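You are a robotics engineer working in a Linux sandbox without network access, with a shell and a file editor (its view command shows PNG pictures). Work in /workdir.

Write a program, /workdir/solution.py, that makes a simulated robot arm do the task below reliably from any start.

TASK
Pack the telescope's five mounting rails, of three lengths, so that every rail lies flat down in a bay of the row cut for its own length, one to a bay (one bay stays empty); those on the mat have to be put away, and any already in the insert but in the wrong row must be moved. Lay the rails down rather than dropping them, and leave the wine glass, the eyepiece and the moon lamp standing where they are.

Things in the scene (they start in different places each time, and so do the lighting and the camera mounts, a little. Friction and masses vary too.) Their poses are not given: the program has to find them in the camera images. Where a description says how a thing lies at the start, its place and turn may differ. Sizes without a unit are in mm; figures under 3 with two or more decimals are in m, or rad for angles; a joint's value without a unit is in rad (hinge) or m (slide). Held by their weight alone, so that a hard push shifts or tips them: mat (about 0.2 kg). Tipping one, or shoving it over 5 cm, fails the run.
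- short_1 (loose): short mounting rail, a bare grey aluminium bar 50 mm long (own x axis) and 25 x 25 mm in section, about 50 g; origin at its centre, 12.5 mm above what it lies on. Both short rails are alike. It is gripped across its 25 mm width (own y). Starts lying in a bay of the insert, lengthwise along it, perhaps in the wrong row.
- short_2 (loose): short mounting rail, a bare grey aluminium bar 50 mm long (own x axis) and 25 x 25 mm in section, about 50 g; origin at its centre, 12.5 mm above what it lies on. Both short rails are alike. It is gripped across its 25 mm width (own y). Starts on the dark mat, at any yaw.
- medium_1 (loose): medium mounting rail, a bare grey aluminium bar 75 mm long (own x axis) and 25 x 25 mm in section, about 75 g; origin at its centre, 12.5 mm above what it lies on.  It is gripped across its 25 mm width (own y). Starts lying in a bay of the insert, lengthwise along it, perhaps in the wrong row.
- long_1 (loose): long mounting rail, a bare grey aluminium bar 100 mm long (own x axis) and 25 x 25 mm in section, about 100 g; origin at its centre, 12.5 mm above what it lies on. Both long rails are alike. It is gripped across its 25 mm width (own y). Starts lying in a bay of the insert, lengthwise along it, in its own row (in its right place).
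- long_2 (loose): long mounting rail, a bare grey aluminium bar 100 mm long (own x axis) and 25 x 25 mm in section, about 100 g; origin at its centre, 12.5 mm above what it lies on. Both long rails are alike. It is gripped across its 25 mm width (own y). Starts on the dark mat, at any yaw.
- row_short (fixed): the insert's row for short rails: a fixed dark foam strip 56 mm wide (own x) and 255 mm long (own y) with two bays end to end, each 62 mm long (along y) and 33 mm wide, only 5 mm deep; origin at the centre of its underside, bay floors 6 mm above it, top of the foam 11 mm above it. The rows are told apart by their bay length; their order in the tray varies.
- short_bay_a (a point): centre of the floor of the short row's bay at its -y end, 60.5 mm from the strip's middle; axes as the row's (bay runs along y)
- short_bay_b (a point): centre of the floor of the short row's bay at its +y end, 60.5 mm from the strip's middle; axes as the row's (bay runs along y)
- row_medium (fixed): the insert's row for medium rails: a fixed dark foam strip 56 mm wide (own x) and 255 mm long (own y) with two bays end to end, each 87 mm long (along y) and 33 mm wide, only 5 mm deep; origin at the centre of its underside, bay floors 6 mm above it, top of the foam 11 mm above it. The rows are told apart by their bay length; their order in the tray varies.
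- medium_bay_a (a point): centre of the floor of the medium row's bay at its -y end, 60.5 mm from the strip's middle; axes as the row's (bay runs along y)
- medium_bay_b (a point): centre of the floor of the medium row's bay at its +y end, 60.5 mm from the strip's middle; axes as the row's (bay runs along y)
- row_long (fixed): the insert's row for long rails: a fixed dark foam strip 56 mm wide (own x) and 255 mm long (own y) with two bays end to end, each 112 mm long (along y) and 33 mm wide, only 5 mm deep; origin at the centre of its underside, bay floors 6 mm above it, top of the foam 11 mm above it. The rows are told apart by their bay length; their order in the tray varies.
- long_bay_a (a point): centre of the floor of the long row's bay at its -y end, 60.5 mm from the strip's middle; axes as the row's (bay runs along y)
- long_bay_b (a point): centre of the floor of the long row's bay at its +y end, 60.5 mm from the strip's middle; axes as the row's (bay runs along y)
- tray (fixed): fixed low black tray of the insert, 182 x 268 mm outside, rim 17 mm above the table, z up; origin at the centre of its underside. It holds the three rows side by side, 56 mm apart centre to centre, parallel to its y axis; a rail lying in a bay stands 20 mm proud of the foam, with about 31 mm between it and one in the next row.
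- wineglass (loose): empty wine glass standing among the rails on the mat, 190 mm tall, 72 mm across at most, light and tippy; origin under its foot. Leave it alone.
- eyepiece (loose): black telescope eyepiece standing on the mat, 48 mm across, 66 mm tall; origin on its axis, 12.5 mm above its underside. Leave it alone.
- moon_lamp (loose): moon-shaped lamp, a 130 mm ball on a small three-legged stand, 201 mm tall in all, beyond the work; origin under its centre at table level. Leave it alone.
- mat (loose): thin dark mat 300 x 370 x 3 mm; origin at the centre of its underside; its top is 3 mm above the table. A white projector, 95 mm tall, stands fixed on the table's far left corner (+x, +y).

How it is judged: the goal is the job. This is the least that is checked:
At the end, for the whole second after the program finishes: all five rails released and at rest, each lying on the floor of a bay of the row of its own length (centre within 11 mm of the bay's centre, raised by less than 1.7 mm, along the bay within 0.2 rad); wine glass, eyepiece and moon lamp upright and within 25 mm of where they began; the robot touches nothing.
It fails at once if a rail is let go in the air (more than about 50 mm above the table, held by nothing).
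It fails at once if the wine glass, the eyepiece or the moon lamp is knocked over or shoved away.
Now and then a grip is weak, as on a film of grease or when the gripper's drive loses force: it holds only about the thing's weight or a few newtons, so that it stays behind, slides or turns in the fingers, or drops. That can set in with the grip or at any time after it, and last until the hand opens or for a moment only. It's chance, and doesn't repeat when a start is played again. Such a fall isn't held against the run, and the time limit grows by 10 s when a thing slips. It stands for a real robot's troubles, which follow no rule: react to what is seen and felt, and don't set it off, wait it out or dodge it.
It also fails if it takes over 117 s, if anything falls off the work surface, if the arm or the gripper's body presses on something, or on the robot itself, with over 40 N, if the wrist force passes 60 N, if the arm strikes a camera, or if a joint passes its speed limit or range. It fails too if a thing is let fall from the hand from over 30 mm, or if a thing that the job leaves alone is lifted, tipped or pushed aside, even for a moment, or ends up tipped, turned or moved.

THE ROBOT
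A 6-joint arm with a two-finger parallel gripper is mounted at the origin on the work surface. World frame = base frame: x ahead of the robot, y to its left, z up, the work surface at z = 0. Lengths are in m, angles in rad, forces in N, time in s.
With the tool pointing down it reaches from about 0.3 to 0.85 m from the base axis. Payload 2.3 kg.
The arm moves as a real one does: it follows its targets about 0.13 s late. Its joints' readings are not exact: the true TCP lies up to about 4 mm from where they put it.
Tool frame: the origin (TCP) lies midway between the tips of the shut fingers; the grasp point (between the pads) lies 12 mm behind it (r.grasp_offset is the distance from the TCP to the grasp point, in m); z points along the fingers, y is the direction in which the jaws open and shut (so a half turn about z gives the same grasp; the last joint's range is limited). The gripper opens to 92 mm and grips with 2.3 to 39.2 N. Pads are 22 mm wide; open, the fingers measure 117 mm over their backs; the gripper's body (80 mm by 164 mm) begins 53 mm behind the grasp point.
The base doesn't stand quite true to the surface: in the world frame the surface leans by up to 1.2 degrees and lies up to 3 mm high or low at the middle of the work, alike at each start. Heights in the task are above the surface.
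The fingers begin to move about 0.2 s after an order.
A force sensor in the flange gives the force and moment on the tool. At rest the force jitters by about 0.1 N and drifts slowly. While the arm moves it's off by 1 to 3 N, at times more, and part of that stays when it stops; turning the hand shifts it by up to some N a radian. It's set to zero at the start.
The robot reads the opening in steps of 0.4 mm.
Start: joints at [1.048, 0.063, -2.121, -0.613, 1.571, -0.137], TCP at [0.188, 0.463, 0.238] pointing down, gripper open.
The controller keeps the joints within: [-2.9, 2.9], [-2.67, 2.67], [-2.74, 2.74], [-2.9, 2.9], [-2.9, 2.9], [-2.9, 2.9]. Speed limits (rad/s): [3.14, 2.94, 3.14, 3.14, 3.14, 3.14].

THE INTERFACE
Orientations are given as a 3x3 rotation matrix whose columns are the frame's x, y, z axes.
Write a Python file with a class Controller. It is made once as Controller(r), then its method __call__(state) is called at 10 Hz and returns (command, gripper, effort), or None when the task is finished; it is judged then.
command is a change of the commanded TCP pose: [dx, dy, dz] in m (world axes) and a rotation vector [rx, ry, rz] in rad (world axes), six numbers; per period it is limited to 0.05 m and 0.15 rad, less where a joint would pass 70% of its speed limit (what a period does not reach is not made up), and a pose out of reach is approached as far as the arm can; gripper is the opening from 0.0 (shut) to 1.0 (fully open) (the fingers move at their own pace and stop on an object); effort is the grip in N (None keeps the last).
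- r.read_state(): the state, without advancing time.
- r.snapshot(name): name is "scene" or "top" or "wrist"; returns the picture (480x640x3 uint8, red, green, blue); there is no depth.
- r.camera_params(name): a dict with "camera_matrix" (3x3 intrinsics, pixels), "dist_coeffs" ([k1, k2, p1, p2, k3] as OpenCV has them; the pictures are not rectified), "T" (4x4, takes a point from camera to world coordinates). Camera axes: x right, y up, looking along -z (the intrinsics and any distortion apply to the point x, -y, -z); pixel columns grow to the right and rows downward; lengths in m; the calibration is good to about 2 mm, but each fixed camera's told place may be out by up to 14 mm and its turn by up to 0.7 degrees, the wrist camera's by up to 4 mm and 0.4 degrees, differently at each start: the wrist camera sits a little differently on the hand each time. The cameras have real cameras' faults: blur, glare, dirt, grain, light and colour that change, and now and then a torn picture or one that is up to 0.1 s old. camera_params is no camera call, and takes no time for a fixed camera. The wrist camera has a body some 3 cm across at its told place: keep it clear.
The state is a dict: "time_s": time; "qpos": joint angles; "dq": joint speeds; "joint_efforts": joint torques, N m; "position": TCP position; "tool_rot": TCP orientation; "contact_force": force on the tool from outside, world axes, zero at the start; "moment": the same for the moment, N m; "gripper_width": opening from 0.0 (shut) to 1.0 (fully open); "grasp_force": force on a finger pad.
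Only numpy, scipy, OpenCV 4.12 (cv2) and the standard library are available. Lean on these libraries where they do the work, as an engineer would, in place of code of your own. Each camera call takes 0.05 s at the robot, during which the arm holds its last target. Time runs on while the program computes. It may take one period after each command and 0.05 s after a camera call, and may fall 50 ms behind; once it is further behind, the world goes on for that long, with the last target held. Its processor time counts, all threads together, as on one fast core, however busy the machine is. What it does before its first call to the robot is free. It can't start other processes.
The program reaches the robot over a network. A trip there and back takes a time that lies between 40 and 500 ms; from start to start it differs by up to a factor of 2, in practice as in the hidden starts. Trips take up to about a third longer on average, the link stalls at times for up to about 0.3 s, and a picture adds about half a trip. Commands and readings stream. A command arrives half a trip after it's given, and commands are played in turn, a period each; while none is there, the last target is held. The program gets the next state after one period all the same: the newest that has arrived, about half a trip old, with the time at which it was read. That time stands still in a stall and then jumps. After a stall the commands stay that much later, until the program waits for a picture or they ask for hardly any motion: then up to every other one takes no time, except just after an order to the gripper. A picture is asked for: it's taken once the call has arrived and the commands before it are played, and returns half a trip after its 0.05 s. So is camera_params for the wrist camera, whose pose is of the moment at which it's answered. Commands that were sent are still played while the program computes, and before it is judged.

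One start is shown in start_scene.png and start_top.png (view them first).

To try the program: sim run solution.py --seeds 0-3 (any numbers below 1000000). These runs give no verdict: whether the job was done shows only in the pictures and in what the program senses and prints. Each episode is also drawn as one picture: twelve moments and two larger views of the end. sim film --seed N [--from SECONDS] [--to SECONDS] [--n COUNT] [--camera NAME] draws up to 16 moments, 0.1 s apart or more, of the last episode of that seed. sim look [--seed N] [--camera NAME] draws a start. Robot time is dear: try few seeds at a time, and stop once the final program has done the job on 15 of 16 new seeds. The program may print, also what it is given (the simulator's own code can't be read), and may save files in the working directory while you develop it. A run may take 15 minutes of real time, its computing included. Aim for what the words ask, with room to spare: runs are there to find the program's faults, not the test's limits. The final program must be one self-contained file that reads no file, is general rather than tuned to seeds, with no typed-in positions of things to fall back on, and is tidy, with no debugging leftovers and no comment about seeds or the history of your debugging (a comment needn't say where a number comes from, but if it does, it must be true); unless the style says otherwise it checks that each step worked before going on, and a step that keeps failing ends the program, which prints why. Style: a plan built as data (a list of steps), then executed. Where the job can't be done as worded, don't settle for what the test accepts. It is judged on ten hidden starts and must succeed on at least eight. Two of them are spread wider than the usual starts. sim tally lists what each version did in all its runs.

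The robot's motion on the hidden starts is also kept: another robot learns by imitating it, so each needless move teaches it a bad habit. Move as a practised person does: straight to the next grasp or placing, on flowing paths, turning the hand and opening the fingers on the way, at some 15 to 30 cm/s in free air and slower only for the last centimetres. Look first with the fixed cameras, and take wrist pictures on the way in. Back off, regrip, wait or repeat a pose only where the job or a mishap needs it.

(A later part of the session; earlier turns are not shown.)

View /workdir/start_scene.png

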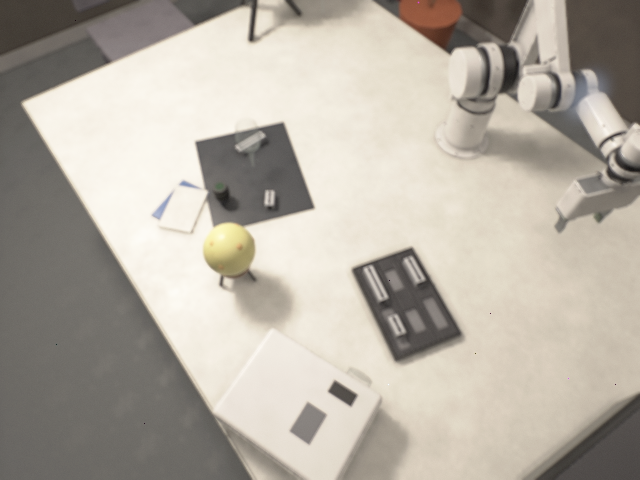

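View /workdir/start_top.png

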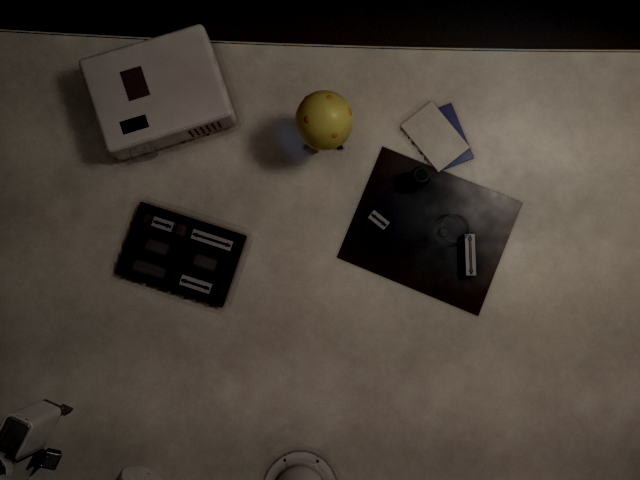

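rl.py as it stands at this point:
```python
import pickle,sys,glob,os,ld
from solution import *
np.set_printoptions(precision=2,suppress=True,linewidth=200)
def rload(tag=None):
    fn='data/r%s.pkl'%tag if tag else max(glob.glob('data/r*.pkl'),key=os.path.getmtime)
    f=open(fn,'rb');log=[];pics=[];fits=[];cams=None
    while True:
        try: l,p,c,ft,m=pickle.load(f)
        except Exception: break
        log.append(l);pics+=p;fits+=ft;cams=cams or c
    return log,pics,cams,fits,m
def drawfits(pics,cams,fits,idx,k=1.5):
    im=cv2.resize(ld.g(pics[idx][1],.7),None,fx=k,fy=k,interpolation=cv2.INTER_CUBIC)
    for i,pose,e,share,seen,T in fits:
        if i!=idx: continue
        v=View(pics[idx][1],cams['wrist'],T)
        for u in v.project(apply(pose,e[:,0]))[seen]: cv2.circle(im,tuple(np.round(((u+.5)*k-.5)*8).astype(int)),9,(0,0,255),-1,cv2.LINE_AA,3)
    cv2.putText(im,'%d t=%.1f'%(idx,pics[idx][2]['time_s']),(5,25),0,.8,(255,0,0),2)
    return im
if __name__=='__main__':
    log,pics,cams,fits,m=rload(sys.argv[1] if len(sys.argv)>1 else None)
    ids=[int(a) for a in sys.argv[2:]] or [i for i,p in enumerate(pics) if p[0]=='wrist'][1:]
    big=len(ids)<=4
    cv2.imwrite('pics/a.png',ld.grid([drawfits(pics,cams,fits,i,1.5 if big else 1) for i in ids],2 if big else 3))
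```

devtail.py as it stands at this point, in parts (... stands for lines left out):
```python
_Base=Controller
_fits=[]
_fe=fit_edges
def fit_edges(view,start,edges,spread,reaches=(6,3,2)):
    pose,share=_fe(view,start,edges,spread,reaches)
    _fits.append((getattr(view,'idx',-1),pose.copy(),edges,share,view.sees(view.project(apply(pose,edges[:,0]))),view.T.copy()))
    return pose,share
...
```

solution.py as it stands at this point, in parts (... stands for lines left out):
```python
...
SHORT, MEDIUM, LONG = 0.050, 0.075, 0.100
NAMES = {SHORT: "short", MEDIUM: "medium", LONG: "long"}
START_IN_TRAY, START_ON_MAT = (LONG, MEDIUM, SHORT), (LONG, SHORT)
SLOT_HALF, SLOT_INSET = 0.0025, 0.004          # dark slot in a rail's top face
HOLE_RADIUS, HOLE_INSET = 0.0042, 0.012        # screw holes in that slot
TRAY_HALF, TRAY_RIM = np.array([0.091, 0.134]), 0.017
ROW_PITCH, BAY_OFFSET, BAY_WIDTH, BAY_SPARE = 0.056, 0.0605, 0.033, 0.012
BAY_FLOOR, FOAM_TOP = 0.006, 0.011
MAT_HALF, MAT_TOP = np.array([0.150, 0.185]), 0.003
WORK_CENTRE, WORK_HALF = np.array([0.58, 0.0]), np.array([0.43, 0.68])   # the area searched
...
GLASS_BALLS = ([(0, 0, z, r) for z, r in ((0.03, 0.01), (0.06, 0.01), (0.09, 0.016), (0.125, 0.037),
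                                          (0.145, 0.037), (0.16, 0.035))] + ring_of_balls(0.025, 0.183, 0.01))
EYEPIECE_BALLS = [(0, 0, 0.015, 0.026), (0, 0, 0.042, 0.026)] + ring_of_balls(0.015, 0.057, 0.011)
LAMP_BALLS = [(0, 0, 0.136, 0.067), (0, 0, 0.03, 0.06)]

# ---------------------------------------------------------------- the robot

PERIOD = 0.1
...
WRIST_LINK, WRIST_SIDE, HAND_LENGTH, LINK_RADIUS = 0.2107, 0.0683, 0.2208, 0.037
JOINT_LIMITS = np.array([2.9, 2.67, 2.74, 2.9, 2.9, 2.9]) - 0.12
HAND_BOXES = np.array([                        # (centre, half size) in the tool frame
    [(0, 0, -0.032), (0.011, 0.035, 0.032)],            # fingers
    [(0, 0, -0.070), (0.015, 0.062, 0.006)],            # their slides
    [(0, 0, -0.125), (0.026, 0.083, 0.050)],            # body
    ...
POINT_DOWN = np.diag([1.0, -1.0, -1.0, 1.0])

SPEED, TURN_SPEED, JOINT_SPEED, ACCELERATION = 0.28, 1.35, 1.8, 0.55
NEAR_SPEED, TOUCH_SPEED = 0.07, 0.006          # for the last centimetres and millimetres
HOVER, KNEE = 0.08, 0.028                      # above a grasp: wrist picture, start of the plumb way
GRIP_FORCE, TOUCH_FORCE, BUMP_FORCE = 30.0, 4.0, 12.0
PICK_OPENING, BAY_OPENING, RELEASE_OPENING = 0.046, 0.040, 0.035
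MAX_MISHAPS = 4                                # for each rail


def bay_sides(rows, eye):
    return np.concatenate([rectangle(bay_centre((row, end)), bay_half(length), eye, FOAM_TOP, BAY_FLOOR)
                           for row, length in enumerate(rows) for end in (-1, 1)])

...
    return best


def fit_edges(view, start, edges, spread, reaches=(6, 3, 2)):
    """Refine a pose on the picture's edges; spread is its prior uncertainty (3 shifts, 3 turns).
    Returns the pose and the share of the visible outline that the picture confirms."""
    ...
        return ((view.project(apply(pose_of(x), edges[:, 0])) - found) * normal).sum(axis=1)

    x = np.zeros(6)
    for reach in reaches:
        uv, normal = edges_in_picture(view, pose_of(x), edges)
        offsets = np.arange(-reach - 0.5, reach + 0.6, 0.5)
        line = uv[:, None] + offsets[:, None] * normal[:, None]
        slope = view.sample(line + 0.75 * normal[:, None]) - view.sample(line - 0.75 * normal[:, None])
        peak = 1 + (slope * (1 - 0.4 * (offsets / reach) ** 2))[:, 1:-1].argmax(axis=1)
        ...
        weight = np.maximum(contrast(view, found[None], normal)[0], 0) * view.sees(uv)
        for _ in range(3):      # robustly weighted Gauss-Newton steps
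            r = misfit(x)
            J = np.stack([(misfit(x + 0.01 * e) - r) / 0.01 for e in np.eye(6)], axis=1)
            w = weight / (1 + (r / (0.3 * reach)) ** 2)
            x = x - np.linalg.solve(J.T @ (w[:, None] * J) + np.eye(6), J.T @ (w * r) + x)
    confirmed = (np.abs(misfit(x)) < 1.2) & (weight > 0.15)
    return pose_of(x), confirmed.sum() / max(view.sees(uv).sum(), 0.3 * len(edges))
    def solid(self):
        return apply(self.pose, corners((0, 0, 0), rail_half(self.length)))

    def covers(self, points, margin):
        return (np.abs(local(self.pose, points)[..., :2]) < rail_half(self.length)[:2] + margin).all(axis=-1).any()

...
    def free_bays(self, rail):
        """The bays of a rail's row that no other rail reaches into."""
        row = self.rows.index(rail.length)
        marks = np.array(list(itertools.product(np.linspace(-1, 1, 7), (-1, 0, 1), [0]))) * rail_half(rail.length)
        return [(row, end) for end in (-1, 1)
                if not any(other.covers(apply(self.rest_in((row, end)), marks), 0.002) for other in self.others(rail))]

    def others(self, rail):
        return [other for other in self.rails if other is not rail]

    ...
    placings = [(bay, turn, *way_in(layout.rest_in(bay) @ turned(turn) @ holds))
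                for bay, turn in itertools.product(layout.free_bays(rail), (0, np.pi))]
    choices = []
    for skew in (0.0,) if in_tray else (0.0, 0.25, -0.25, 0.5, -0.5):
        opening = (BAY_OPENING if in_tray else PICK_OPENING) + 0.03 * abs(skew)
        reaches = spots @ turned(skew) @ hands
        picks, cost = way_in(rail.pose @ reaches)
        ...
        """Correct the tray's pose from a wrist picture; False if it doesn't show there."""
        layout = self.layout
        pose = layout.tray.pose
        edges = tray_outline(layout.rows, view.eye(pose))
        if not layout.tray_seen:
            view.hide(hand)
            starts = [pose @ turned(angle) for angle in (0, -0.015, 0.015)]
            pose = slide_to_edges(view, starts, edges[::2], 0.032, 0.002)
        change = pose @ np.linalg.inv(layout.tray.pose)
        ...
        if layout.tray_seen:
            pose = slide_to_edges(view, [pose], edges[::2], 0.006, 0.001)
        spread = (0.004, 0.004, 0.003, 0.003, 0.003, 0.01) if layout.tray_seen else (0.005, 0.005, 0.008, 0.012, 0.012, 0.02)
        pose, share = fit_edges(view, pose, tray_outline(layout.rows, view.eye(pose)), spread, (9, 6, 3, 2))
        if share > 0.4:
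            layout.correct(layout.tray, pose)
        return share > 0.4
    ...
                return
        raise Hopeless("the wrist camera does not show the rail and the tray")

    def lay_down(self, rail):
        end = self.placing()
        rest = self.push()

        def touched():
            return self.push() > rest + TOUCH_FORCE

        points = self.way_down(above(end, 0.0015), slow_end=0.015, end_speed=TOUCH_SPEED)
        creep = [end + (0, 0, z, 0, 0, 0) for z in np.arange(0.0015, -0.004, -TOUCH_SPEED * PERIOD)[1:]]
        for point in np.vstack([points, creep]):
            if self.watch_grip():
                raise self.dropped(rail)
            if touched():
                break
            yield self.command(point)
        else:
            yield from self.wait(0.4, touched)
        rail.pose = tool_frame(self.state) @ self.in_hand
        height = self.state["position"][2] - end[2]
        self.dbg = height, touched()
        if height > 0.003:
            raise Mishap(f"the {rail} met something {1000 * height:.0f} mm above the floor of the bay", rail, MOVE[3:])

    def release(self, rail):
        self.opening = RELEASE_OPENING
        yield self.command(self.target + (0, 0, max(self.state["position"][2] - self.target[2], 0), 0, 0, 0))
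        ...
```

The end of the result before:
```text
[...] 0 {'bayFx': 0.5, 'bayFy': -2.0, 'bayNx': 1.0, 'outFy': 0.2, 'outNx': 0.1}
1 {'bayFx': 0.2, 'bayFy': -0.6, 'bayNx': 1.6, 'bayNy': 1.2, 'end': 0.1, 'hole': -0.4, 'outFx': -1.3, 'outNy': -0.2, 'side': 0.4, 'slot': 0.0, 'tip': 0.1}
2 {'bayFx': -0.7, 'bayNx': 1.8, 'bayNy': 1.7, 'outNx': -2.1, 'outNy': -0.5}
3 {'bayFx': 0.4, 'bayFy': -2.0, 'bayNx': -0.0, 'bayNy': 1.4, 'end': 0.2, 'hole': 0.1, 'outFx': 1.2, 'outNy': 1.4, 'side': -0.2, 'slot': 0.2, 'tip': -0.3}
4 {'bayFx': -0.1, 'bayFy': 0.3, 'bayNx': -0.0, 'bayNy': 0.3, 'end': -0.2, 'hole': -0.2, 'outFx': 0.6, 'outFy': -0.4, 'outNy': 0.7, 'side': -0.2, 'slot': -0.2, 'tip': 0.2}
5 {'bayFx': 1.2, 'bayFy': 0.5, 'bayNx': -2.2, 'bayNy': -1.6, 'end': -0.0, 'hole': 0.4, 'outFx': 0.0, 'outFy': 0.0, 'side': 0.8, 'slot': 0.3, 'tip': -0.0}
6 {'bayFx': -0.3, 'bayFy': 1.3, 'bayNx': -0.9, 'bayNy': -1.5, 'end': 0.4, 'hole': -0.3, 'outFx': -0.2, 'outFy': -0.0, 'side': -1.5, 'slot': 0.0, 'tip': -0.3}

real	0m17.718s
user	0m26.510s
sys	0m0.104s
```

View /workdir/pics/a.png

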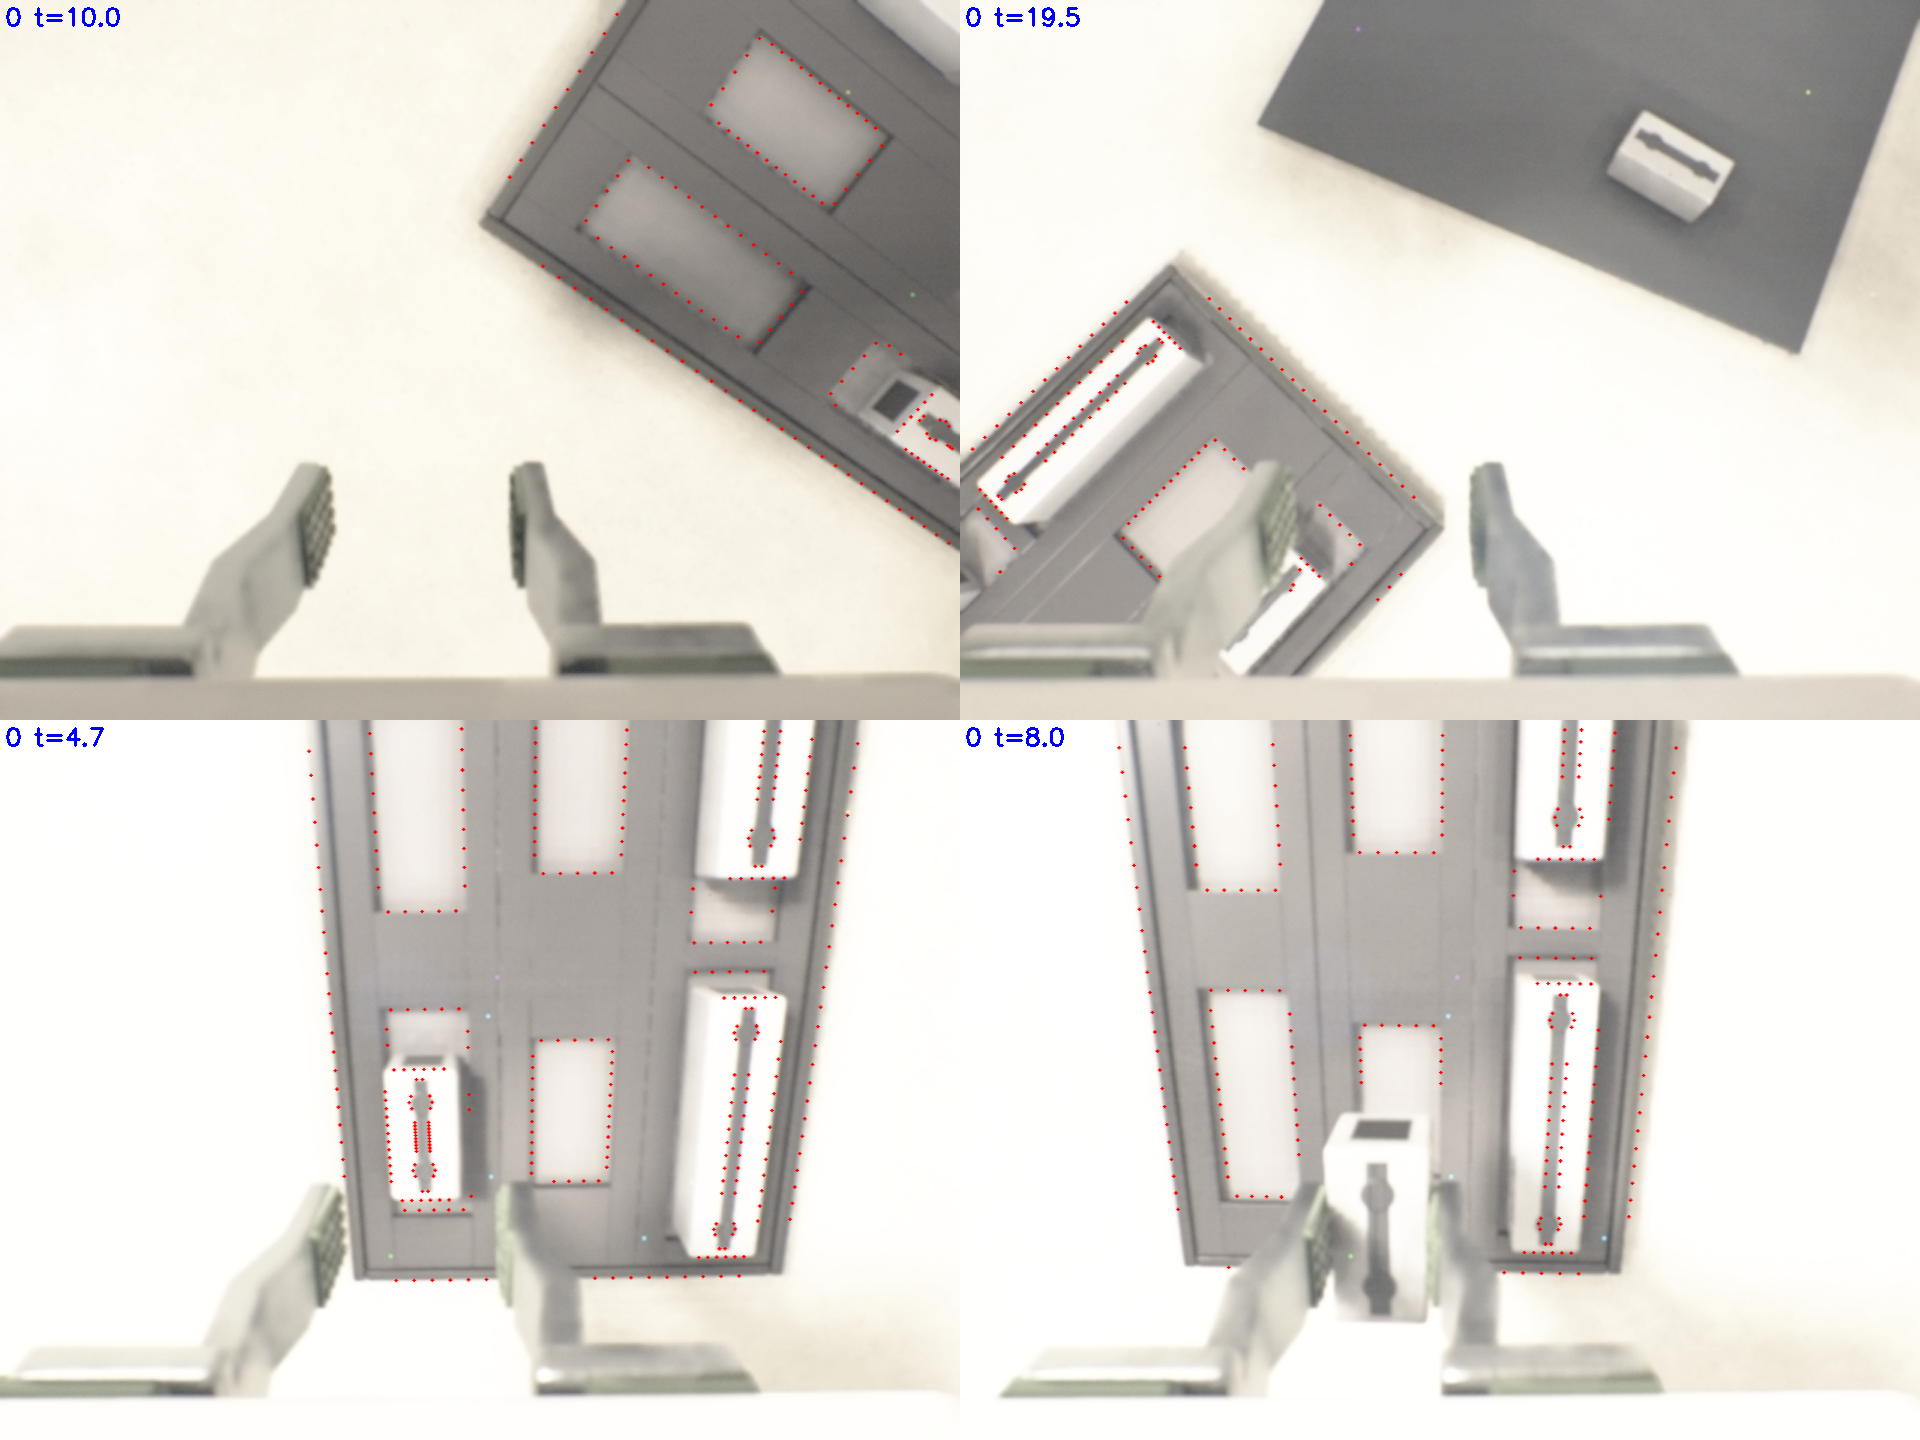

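```bash
cd /workdir; python3 - <<'E'
s=open('solution.py').read()
def rep(a,b,new):
    global s
    i=s.index(a);j=s.index(b,i);s=s[:i]+new+s[j:]
def sub(a,b):
    global s
    assert a in s,a
    s=s.replace(a,b)
sub("0.0025, 0.004          #","0.0025, 0.0031         #")
sub("0.0042, 0.012        #","0.004, 0.012         #")
sub("BAY_FLOOR, FOAM_TOP = 0.006, 0.011","BAY_FLOOR, FOAM_TOP = 0.011, 0.016             # above the table: the rows lie on the tray's base")
sub("GRIP_FORCE, TOUCH_FORCE, BUMP_FORCE = 30.0, 4.0, 12.0","GRIP_FORCE, TOUCH_FORCE, BUMP_FORCE = 16.0, 3.5, 10.0")
sub("(0.011, 0.035, 0.032)","(0.011, 0.040, 0.032)")
sub("rectangle(bay_centre((row, end)), bay_half(length), eye,","rectangle(bay_centre((row, end)), bay_half(length) - 0.0007, eye,")
rep("def fit_edges(","    for reach in reaches",'''def fit_edges(view, start, edges, spread, reaches=(6, 3, 2), bloom=0.3):
    """Refine a pose on the picture's edges. spread is its prior uncertainty (3 shifts, 3 turns), and
    bloom that of how many pixels the light moves all edges by.
    Returns the pose and the share of the visible outline that the picture confirms."""
    def pose_of(x):
        return start @ frame(*np.split(x[:6] * spread, 2))

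    def misfit(x):
        return ((view.project(apply(pose_of(x), edges[:, 0])) - found) * normal).sum(axis=1) + x[6] * bloom

    x = np.zeros(7)
''')
sub("for e in np.eye(6)], axis=1)","for e in np.eye(7)], axis=1)");sub("J) + np.eye(6), J.T","J) + np.eye(7), J.T")
sub("        uv, normal = edges_in_picture(view, pose_of(x), edges)\n","        uv, normal = edges_in_picture(view, pose_of(x), edges)\n        uv += (x[6] * bloom * normal.T).T\n")
sub("""        pose, share = fit_edges(view, pose, tray_outline(layout.rows, view.eye(pose)), spread, (9, 6, 3, 2))
""","""        edges = tray_outline(layout.rows, view.eye(pose))
        of_bays = (np.abs(edges[:, 0, :2]) < TRAY_HALF - 0.005).all(axis=1)
        pose, share = fit_edges(view, pose, edges, spread, (9, 6, 3, 3), bloom=1.0 * of_bays)
""")
sub("""    for skew in (0.0,) if in_tray else (0.0, 0.25, -0.25, 0.5, -0.5):
""","""    for skew in (0.0,) if in_tray else (0.0, 0.25, -0.25, 0.48, -0.48, 0.68, -0.68):
        if skew and not layout.room_for(rail, rail.pose @ turned(skew)):
            continue
""")
sub("""    def others(self, rail):""","""    def room_for(self, rail, pose):
        \"\"\"Whether a rail could lie at a pose without touching what stands or lies around.\"\"\"
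        feet = local(pose, [thing.pose[:3, 3] for thing in self.obstacles])[:, :2]
        return (box_distance(feet, rail_half(rail.length)[:2]).min() > FOOT_ROOM
                and not any(other.covers(Rail(pose, rail.length).footprint(), 0.002) for other in self.others(rail)))

    def others(self, rail):""")
rep("        marks = np.array(list(","    def room_for",'''        return [(row, end) for end in (-1, 1) if self.room_for(rail, self.rest_in((row, end)))]

''')
sub("""    def covers(self""","""    def footprint(self):
        grid = np.array(list(itertools.product(np.linspace(-1, 1, 7), (-1, 0, 1), [0])))
        return apply(self.pose, grid * rail_half(self.length))

    def covers(self""")
sub("LAMP_BALLS = [(0, 0, 0.136, 0.067), (0, 0, 0.03, 0.06)]\n","LAMP_BALLS = [(0, 0, 0.136, 0.067), (0, 0, 0.03, 0.06)]\nFOOT_ROOM = 0.046                              # kept free round an obstacle's axis at table level\n")
rep("    def lay_down(","    def release(",'''    def lay_down(self, rail):
        """Lower the rail into its bay, ever slower, until the floor is felt."""
        end = self.placing()
        pushes = [self.push()]

        def touched():
            return self.push() > np.median(pushes[-8:]) + TOUCH_FORCE

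        creep = [end + (0, 0, 0.001 * height, 0, 0, 0) for height in TOUCH_HEIGHTS]
        for point in np.vstack([self.way_down(creep[0], slow_end=0.012, end_speed=0.02), creep[1:]]):
            if self.watch_grip():
                raise self.dropped(rail)
            if touched():
                break
            if self.state["position"][2] > end[2] + 0.003:
                pushes.append(self.push())
            yield self.command(point)
        rail.pose = tool_frame(self.state) @ self.in_hand
        height = self.state["position"][2] - end[2]
        if height > 0.003:
            raise Mishap(f"the {rail} met something {1000 * height:.0f} mm above the floor of the bay", rail, MOVE[3:])

''')
sub("NEAR_SPEED, TOUCH_SPEED = 0.07, 0.006          # for the last centimetres and millimetres","NEAR_SPEED = 0.06                              # for the last centimetres\nTOUCH_HEIGHTS = (7, 5.2, 3.7, 2.4, 1.3, 0.5, 0, -0.4, -0.8, -1.2, -1.6, -2, -2.5, -3, -3.5, -4, -4, -4)   # mm, a period each")
open('solution.py','w').write(s)
t=open('devtail.py').read()
t=t.replace("def fit_edges(view,start,edges,spread,reaches=(6,3,2)):\n    pose,share=_fe(view,start,edges,spread,reaches)","def fit_edges(view,start,edges,*a,**k):\n    pose,share=_fe(view,start,edges,*a,**k)")
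open('devtail.py','w').write(t)
E
cat solution.py devtail.py > dev.py; sim run dev.py --seeds 0; python3 rl.py; python3 -c "
from rl import *
log,*_=rload()
for st,tg,op,n,c in log[20:125]: print('%.2f'%st['time_s'],n,tg[:3]*1e3,st['position']*1e3,st['contact_force'],'%.1f %.1f %.1f'%(op*1e3,st['gripper_width']*92,st['grasp_force']))"
```

View /workdir/pics/a.png

```text
seed 0: ran (42.76 s, 0.84 s of it while the program computed)
  peaks (forces smoothed over 0.04 s; joint_speed as a share of its limit): {'wrist_N': 29.16, 'joint_speed': 0.24}
  printed:
      0.1 survey  [0.67, 0.92, 0.98, 1.0, 1.0, 1.0, 0.94, 1.0] (0.075, 0.05, 0.1)3
    tag 16715
      0.5 approach short rail [] skew 0.00 off 0 lean 0 bay (1, -1) gap 170
      4.3 sight_rail short rail [0.81, 0.92]  tray [583.5 126.7  -3.7] n [0.54 0.18] -0.289 dq 0.004 rail [512.   86.6  22.3]
      4.7 grip short rail [] inhand [ 0. -0. -0.] [0. 0. 0.] w 25.1
      7.9 sight_bay short rail [0.75, 0.75, 0.89] inhand [-0.   0.5 -1.7] [ 0.  -0.2  0. ] w 24.7 tray [582.7 126.7  -4.4] n [0.64 0.21] -0.292 dq 0.002
      8.3 lay_down short rail [] h -2.3 cmd -4.0
     11.6 approach medium rail [] skew 0.00 off 0 lean 0 bay (0, 1) gap 56
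     13.2 sight_rail medium rail [0.79, 0.91]  tray [582.  128.5  -5.7] n [0.68 0.27] -0.292 dq 0.002 rail [652.8 177.1  21.8]
     13.6 grip medium rail [] inhand [ 0. -0. -0.] [0. 0. 0.] w 24.7
     16.8 sight_bay medium rail [0.87, 0.83] inhand [-1.7  0.4 -0.6] [ 0.   0.  -0.1] w 24.7 tray [582.3 128.6  -3. ] n [0.73 0.29] -0.290 dq 0.009
     17.2 lay_down medium rail [] h 1.5 cmd -1.6
     19.6 approach short rail [] skew 0.00 off 0 lean 0 bay (1, 1) gap 28
     22.1 sight_rail short rail [0.99]  tray [582.3 128.6  -3. ] n [0.73 0.29] -0.290 dq 0.004 rail [ 436.  -180.9   18.8]
     22.8 grip short rail [] inhand [ 0. -0. -2.] [0. 0. 0.] w 25.1
     26.9 sight_bay short rail [0.82, 0.83] inhand [-0.6  0.3 -3.3] [0.  0.2 0.1] w 25.1 tray [583.7 129.4  -4.8] n [0.88 0.22] -0.286 dq 0.008
     27.7 lay_down short rail [] h 3.5 cmd -1.2
    29.5 s, lay_down: the short rail met something 3 mm above the floor of the bay
     30.5 sight_bay short rail [0.8, 0.82, 0.72] inhand [ 0.2  0.3 -3.8] [0.  1.6 0.1] w 25.1 tray [581.1 127.3  -5.2] n [0.99 0.23] -0.291 dq 0.002
     31.1 lay_down short rail [] h 4.9 cmd 0.0
    32.5 s, lay_down: the short rail met something 5 mm above the floor of the bay
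     33.5 sight_bay short rail [0.8, 0.81, 0.76] inhand [ 0.8  0.4 -4.6] [0.  2.8 0.2] w 25.1 tray [581.  127.2  -5.3] n [1.06 0.18] -0.292 dq 0.005
     34.1 lay_down short rail [] h 5.9 cmd 0.0
    35.5 s, lay_down: the short rail met something 6 mm above the floor of the bay
     36.5 sight_bay short rail [0.81, 0.71] inhand [ 0.5  0.4 -4.4] [0.  3.1 0.1] w 25.1 tray [580.9 127.4  -5.8] n [1.19 0.1 ] -0.293 dq 0.006
     37.0 lay_down short rail [] h 5.6 cmd 0.0
    38.4 s, lay_down: the short rail met something 6 mm above the floor of the bay
     39.4 sight_bay short rail [0.76, 0.81, 0.71] inhand [ 1.5  0.6 -5.4] [0.  4.5 0.2] w 25.1 tray [580.8 127.4  -6. ] n [1.31 0.01] -0.292 dq 0.005
     39.8 lay_down short rail [] h 7.0 cmd 0.5
    41.2 s, lay_down: the short rail met something 7 mm above the floor of the bay
    Giving up: it keeps failing.
    cpu [('approach', 0.41)]
seed 0 drawn, picture: /workdir/pics/film_18_0.png
1 run
3.79 approach [503.4  104.95 112.75] [422.95 194.63 160.66] [-0.96 -0.45  0.4 ] 40.0 40.0 0.0
3.91 approach [511.47  95.81 107.68] [442.87 172.45 149.8 ] [ 0.14  0.64 -0.79] 40.0 40.0 0.0
4.01 approach [515.64  91.08 105.05] [459.66 153.15 139.35] [-0.87  1.4  -0.35] 40.0 40.0 0.0
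4.08 approach [518.09  88.3  103.5 ] [470.7  140.42 132.43] [ 0.   -0.56  0.9 ] 40.0 40.0 0.0
4.22 approach [518.09  88.3  103.5 ] [491.46 116.58 119.09] [-0.09 -0.92  0.69] 40.0 40.0 0.0
4.30 grip [517.69  88.19 100.93] [500.88 105.65 112.89] [-0.21 -0.25 -0.18] 40.0 40.0 0.0
4.89 grip [516.56  87.88  93.5 ] [518.09  89.   104.64] [-1.27  0.41 -0.28] 40.0 40.0 0.0
4.98 grip [514.8   87.39  81.01] [518.22  89.04 104.51] [-1.25  0.45 -0.32] 40.0 40.0 0.0
5.08 grip [512.85  86.85  64.27] [518.28  89.04 104.29] [-1.32  0.29 -0.23] 40.0 40.0 0.0
5.19 grip [512.04  86.63  50.66] [518.97  88.93 103.64] [-1.73 -0.59  0.26] 40.0 40.0 0.0
5.25 grip [512.01  86.62  42.08] [519.57  88.84 102.08] [-1.07 -0.95  0.69] 40.0 40.0 0.0
5.38 grip [511.99  86.61  36.31] [518.04  88.43  91.25] [-0.93  0.7   0.66] 40.0 40.0 0.0
5.49 grip [511.98  86.61  30.56] [515.18  87.78  73.72] [-1.07 -0.6   0.96] 40.0 40.0 0.0
5.58 grip [511.97  86.61  24.88] [512.71  87.37  58.23] [-1.69  0.13  0.4 ] 40.0 40.0 0.0
5.67 grip [511.97  86.61  22.34] [511.26  87.19  46.86] [0.24 0.21 0.45] 40.0 40.0 0.0
5.76 grip [511.97  86.61  22.34] [510.8   87.08  39.05] [-0.92  0.02 -0.15] 0.0 40.0 0.0
5.88 grip [511.97  86.61  22.34] [511.38  87.06  34.55] [-0.56 -0.03  0.35] 0.0 40.0 0.0
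5.98 grip [511.97  86.61  22.34] [512.31  87.05  30.44] [-0.66  0.65  0.84] 0.0 40.0 0.0
6.09 grip [511.97  86.61  22.34] [511.99  87.03  24.65] [-0.53  0.79 -0.77] 0.0 40.0 0.0
6.18 grip [511.97  86.61  22.34] [511.49  87.01  22.11] [-0.87  0.3  -0.05] 0.0 40.0 0.0
6.29 grip [511.97  86.61  22.34] [511.88  87.02  22.43] [-0.96 -0.02 -0.09] 0.0 37.3 0.0
6.39 grip [511.97  86.61  22.34] [512.23  87.    22.95] [-0.63  0.38 -0.14] 0.0 25.9 0.0
6.49 carry [511.97  86.61  24.69] [512.31  87.02  23.08] [-0.64  0.36 -0.67] 0.0 25.1 16.0
6.58 carry [511.98  86.61  30.15] [512.29  87.    23.07] [-0.75  0.33 -0.65] 0.0 25.1 16.0
6.68 carry [511.99  86.61  37.1 ] [512.33  87.    23.09] [-0.63  0.26  0.04] 0.0 24.7 16.0
6.79 carry [512.02  86.62  48.62] [512.33  87.01  23.11] [-0.74  0.4   0.09] 0.0 24.7 16.0
6.88 carry [512.12  86.65  64.85] [512.49  87.03  23.46] [-0.82  0.45 -0.41] 0.0 24.7 16.0
6.98 carry [512.35  86.68  83.78] [512.5   87.    25.63] [-1.19  0.45 -0.88] 0.0 24.7 16.0
7.08 carry [514.95  85.91  98.27] [513.04  87.05  30.7 ] [-0.97  0.39 -0.48] 0.0 24.7 16.0
7.18 carry [521.72  83.73 105.47] [512.91  87.04  39.16] [-1.13  0.88 -0.75] 0.0 24.7 16.0
7.28 carry [533.24  79.96 107.94] [512.31  87.    50.19] [-0.67 -0.02 -1.7 ] 0.0 24.7 16.0
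7.39 carry [547.93  75.16 106.79] [511.77  87.    67.19] [-1.29  0.77  0.36] 0.0 24.7 16.0
7.47 carry [558.63  71.66 103.42] [511.97  87.    81.13] [-1.53  1.16 -0.94] 0.0 24.7 16.0
7.58 carry [564.86  69.62 100.99] [516.38  86.41 100.75] [-0.17  0.42 -1.07] 0.0 24.7 16.0
7.68 carry [567.    68.92 100.11] [523.67  84.31 109.44] [-2.4   0.44 -0.05] 0.0 24.7 16.0
7.78 carry [567.    68.92 100.11] [534.69  80.63 111.87] [-1.    1.41 -0.81] 0.0 24.7 16.0
7.89 lay_down [566.88  68.93  97.85] [549.54  75.83 110.4 ] [-0.26  1.02  0.04] 0.0 24.7 16.0
8.47 lay_down [566.55  68.94  91.31] [566.93  69.53 100.95] [-1.29  0.03 -0.22] 0.0 24.7 16.0
8.56 lay_down [566.03  68.96  80.33] [567.16  69.51 101.11] [-1.03  0.33 -0.33] 0.0 24.7 16.0
8.66 lay_down [565.44  68.98  65.  ] [567.25  69.52 101.17] [-1.28  0.15 -0.72] 0.0 24.7 16.0
8.76 lay_down [565.19  68.99  50.41] [567.09  69.44 100.24] [-0.55  0.57 -0.65] 0.0 24.7 16.0
8.88 lay_down [565.15  68.98  40.21] [568.47  69.27  96.86] [-1.08  0.31 -0.91] 0.0 24.7 16.0
8.97 lay_down [565.14  68.98  34.05] [567.83  69.26  89.29] [-0.88 -0.97  0.76] 0.0 24.7 16.0
9.06 lay_down [565.13  68.98  28.69] [567.24  69.27  79.71] [-2.12 -0.31  0.27] 0.0 24.7 16.0
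9.18 lay_down [565.13  68.98  24.78] [565.86  69.25  61.47] [-0.93  0.06 -0.28] 0.0 24.7 16.0
9.27 lay_down [565.13  68.98  22.98] [564.58  69.24  47.51] [-0.26  0.26 -0.47] 0.0 24.7 16.0
9.34 lay_down [565.13  68.98  21.48] [563.88  69.25  39.02] [-0.07  0.58 -1.08] 0.0 24.7 16.0
9.45 lay_down [565.13  68.98  20.18] [563.92  69.28  32.45] [-1.15  0.22 -0.27] 0.0 24.7 16.0
9.53 lay_down [565.13  68.98  19.08] [564.47  69.32  29.54] [-0.44  0.03 -0.85] 0.0 24.7 16.0
9.67 lay_down [565.13  68.98  18.28] [565.22  69.32  25.45] [-1.2  -0.63  0.05] 0.0 24.7 16.0
9.76 lay_down [565.13  68.98  17.78] [565.28  69.33  23.61] [-0.78 -0.27 -0.46] 0.0 24.7 16.0
9.86 lay_down [565.13  68.98  17.38] [565.81  69.32  22.81] [-1.53  0.05  1.76] 0.0 24.7 16.0
9.96 lay_down [565.13  68.98  16.98] [565.94  69.35  21.64] [-1.26 -0.28  1.82] 0.0 25.1 16.0
10.07 lay_down [565.13  68.98  16.58] [565.8   69.36  20.16] [-0.68  0.24  1.48] 0.0 25.1 16.0
10.14 lay_down [565.13  68.98  16.18] [565.65  69.35  19.31] [-0.39  0.75  1.52] 0.0 25.1 16.0
10.28 lay_down [565.13  68.98  15.78] [565.46  69.35  18.37] [-0.47 -0.25  1.61] 0.0 25.1 16.0
10.38 lay_down [565.13  68.98  15.28] [565.49  69.34  18.02] [-0.46  0.    1.75] 0.0 25.1 16.0
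10.44 lay_down [565.13  68.98  14.78] [565.46  69.34  17.73] [-0.58  0.45  1.74] 0.0 25.1 16.0
10.57 lay_down [565.13  68.98  14.28] [565.48  69.35  17.21] [-0.61  0.05  1.62] 0.0 25.1 16.0
10.67 lay_down [565.13  68.98  13.78] [565.42  69.34  16.72] [-0.12  0.07  1.94] 0.0 25.1 16.0
10.76 lay_down [565.13  68.98  13.78] [565.39  69.34  16.31] [-0.78 -0.06  1.98] 0.0 25.1 16.0
10.87 lay_down [565.13  68.98  13.78] [565.37  69.35  15.77] [-0.79  0.09  1.95] 0.0 25.1 16.0
10.97 release [565.13  68.98  15.48] [565.63  69.36  15.48] [-1.21  0.19  4.37] 35.0 25.1 17.4
11.07 release [565.13  68.98  15.48] [566.01  69.38  15.43] [-1.3   0.53  5.98] 35.0 25.1 18.5
11.16 release [565.13  68.98  15.48] [566.37  69.36  15.4 ] [-1.97  0.45  6.97] 35.0 25.1 19.0
11.27 release [565.13  68.98  15.48] [566.44  69.35  15.39] [-1.75  0.35  6.77] 35.0 25.1 19.0
11.38 release [565.13  68.98  15.48] [566.44  69.35  15.43] [-1.14 -0.04  2.55] 35.0 25.1 17.7
11.46 release [565.13  68.98  15.48] [566.03  69.39  15.52] [-2.    0.33  0.98] 35.0 25.9 0.8
11.57 approach [565.13  68.98  18.04] [565.95  69.39  15.88] [-0.96  0.29 -0.25] 35.0 33.9 0.0
11.62 approach [565.13  68.98  23.72] [565.83  69.41  15.9 ] [-1.17  0.27  0.04] 35.0 34.6 0.0
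11.76 approach [565.14  68.98  31.35] [565.46  69.38  15.81] [-0.85  0.22 -0.14] 35.0 35.0 0.0
11.87 approach [565.18  68.99  43.99] [565.45  69.39  15.93] [-0.98  0.09 -0.22] 35.0 35.0 0.0
11.97 approach [565.32  68.99  61.71] [565.17  69.39  16.32] [-0.48 -0.16 -0.72] 40.0 35.0 0.0
12.07 approach [566.06  69.7   81.54] [564.81  69.41  18.63] [-0.49  0.   -0.98] 40.0 35.0 0.0
12.14 approach [571.43  76.42  96.11] [564.81  69.38  22.85] [-0.46 -0.05 -1.06] 40.0 35.0 0.0
12.22 approach [582.59  90.66 105.83] [565.11  69.39  29.61] [-0.94  0.29 -0.07] 40.0 35.0 0.0
12.36 approach [597.85 110.16 112.06] [564.93  69.4   45.31] [-0.3   1.1  -1.37] 40.0 35.0 0.0
12.44 approach [614.22 131.1  113.3 ] [564.86  69.4   59.32] [-1.84  1.17  0.1 ] 40.0 35.0 0.0
12.57 approach [628.08 148.83 109.52] [566.14  71.06  83.23] [-1.34  1.93 -0.11] 40.0 39.6 0.0
12.68 approach [638.67 162.36 105.02] [573.66  79.34 100.53] [-2.02 -0.79 -0.21] 40.0 40.0 0.0
12.78 approach [646.09 171.86 101.32] [585.75  94.07 110.43] [-1.14  0.13 -0.91] 40.0 40.0 0.0
12.83 approach [650.2  177.12  99.13] [594.66 105.04 114.37] [-2.43 -0.1   1.02] 40.0 40.0 0.0
12.97 approach [652.09 179.53  98.1 ] [617.77 133.73 116.83] [ 0.38 -0.65  1.01] 40.0 40.0 0.0
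13.05 approach [652.09 179.53  98.1 ] [627.9  147.   113.73] [-0.51 -0.22  0.44] 40.0 40.0 0.0
13.17 grip [652.15 179.36  95.65] [639.36 162.88 106.93] [-1.64  0.25  0.5 ] 40.0 40.0 0.0
13.69 grip [652.34 178.88  88.58] [652.   179.42  99.35] [-1.35  0.58  0.16] 40.0 40.0 0.0
13.77 grip [652.61 178.15  76.7 ] [652.21 179.51  99.35] [-1.3   0.38  0.1 ] 40.0 40.0 0.0
13.88 grip [652.88 177.39  60.98] [652.3  179.77  99.06] [-1.46  0.59  0.13] 40.0 40.0 0.0
14.00 grip [652.91 177.15  48.52] [652.04 179.81  97.72] [-1.33  0.83  0.52] 40.0 40.0 0.0
14.10 grip [652.87 177.14  40.81] [653.11 179.96  94.7 ] [-1.43  0.59  1.37] 40.0 40.0 0.0
14.19 grip [652.85 177.13  35.22] [654.   180.06  87.49] [-1.04  0.07  0.48] 40.0 40.0 0.0
14.27 grip [652.83 177.13  29.64] [653.79 179.91  77.48] [-1.25 -0.77  0.01] 40.0 40.0 0.0
14.39 grip [652.83 177.12  24.15] [652.37 178.71  56.65] [-0.72 -0.49 -0.24] 40.0 40.0 0.0
14.50 grip [652.83 177.12  21.75] [651.61 177.97  43.24] [-0.81  1.04  0.32] 40.0 40.0 0.0
14.59 grip [652.83 177.12  21.75] [651.9  177.74  37.61] [-0.88  0.33 -0.67] 0.0 40.0 0.0
14.70 grip [652.83 177.12  21.75] [652.53 177.67  33.52] [-0.92  0.38 -0.36] 0.0 40.0 0.0
14.80 grip [652.83 177.12  21.75] [652.82 177.65  29.04] [-0.94  0.07  0.52] 0.0 40.0 0.0
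14.90 grip [652.83 177.12  21.75] [652.76 177.57  24.17] [-1.24 -0.16 -0.41] 0.0 40.0 0.0
14.98 grip [652.83 177.12  21.75] [652.52 177.46  21.79] [-1.4   0.5  -0.56] 0.0 40.0 0.0
15.07 grip [652.83 177.12  21.75] [652.7  177.5   21.69] [-1.23  0.27  0.3 ] 0.0 39.2 0.0
15.17 grip [652.83 177.12  21.75] [652.91 177.54  21.88] [-1.59  0.31  0.19] 0.0 30.1 0.0
15.30 carry [652.83 177.12  24.35] [653.01 177.51  22.11] [-1.23  0.   -0.58] 0.0 24.7 16.0
15.39 carry [652.83 177.12  30.09] [653.05 177.49  22.19] [-1.33 -0.07 -0.5 ] 0.0 24.7 16.0
15.47 carry [652.85 177.13  37.89] [653.02 177.52  22.18] [-1.34 -0.04 -0.68] 0.0 24.7 16.0
15.60 carry [652.9  177.15  50.8 ] [653.05 177.53  22.24] [-1.35 -0.35 -0.47] 0.0 24.7 16.0
```

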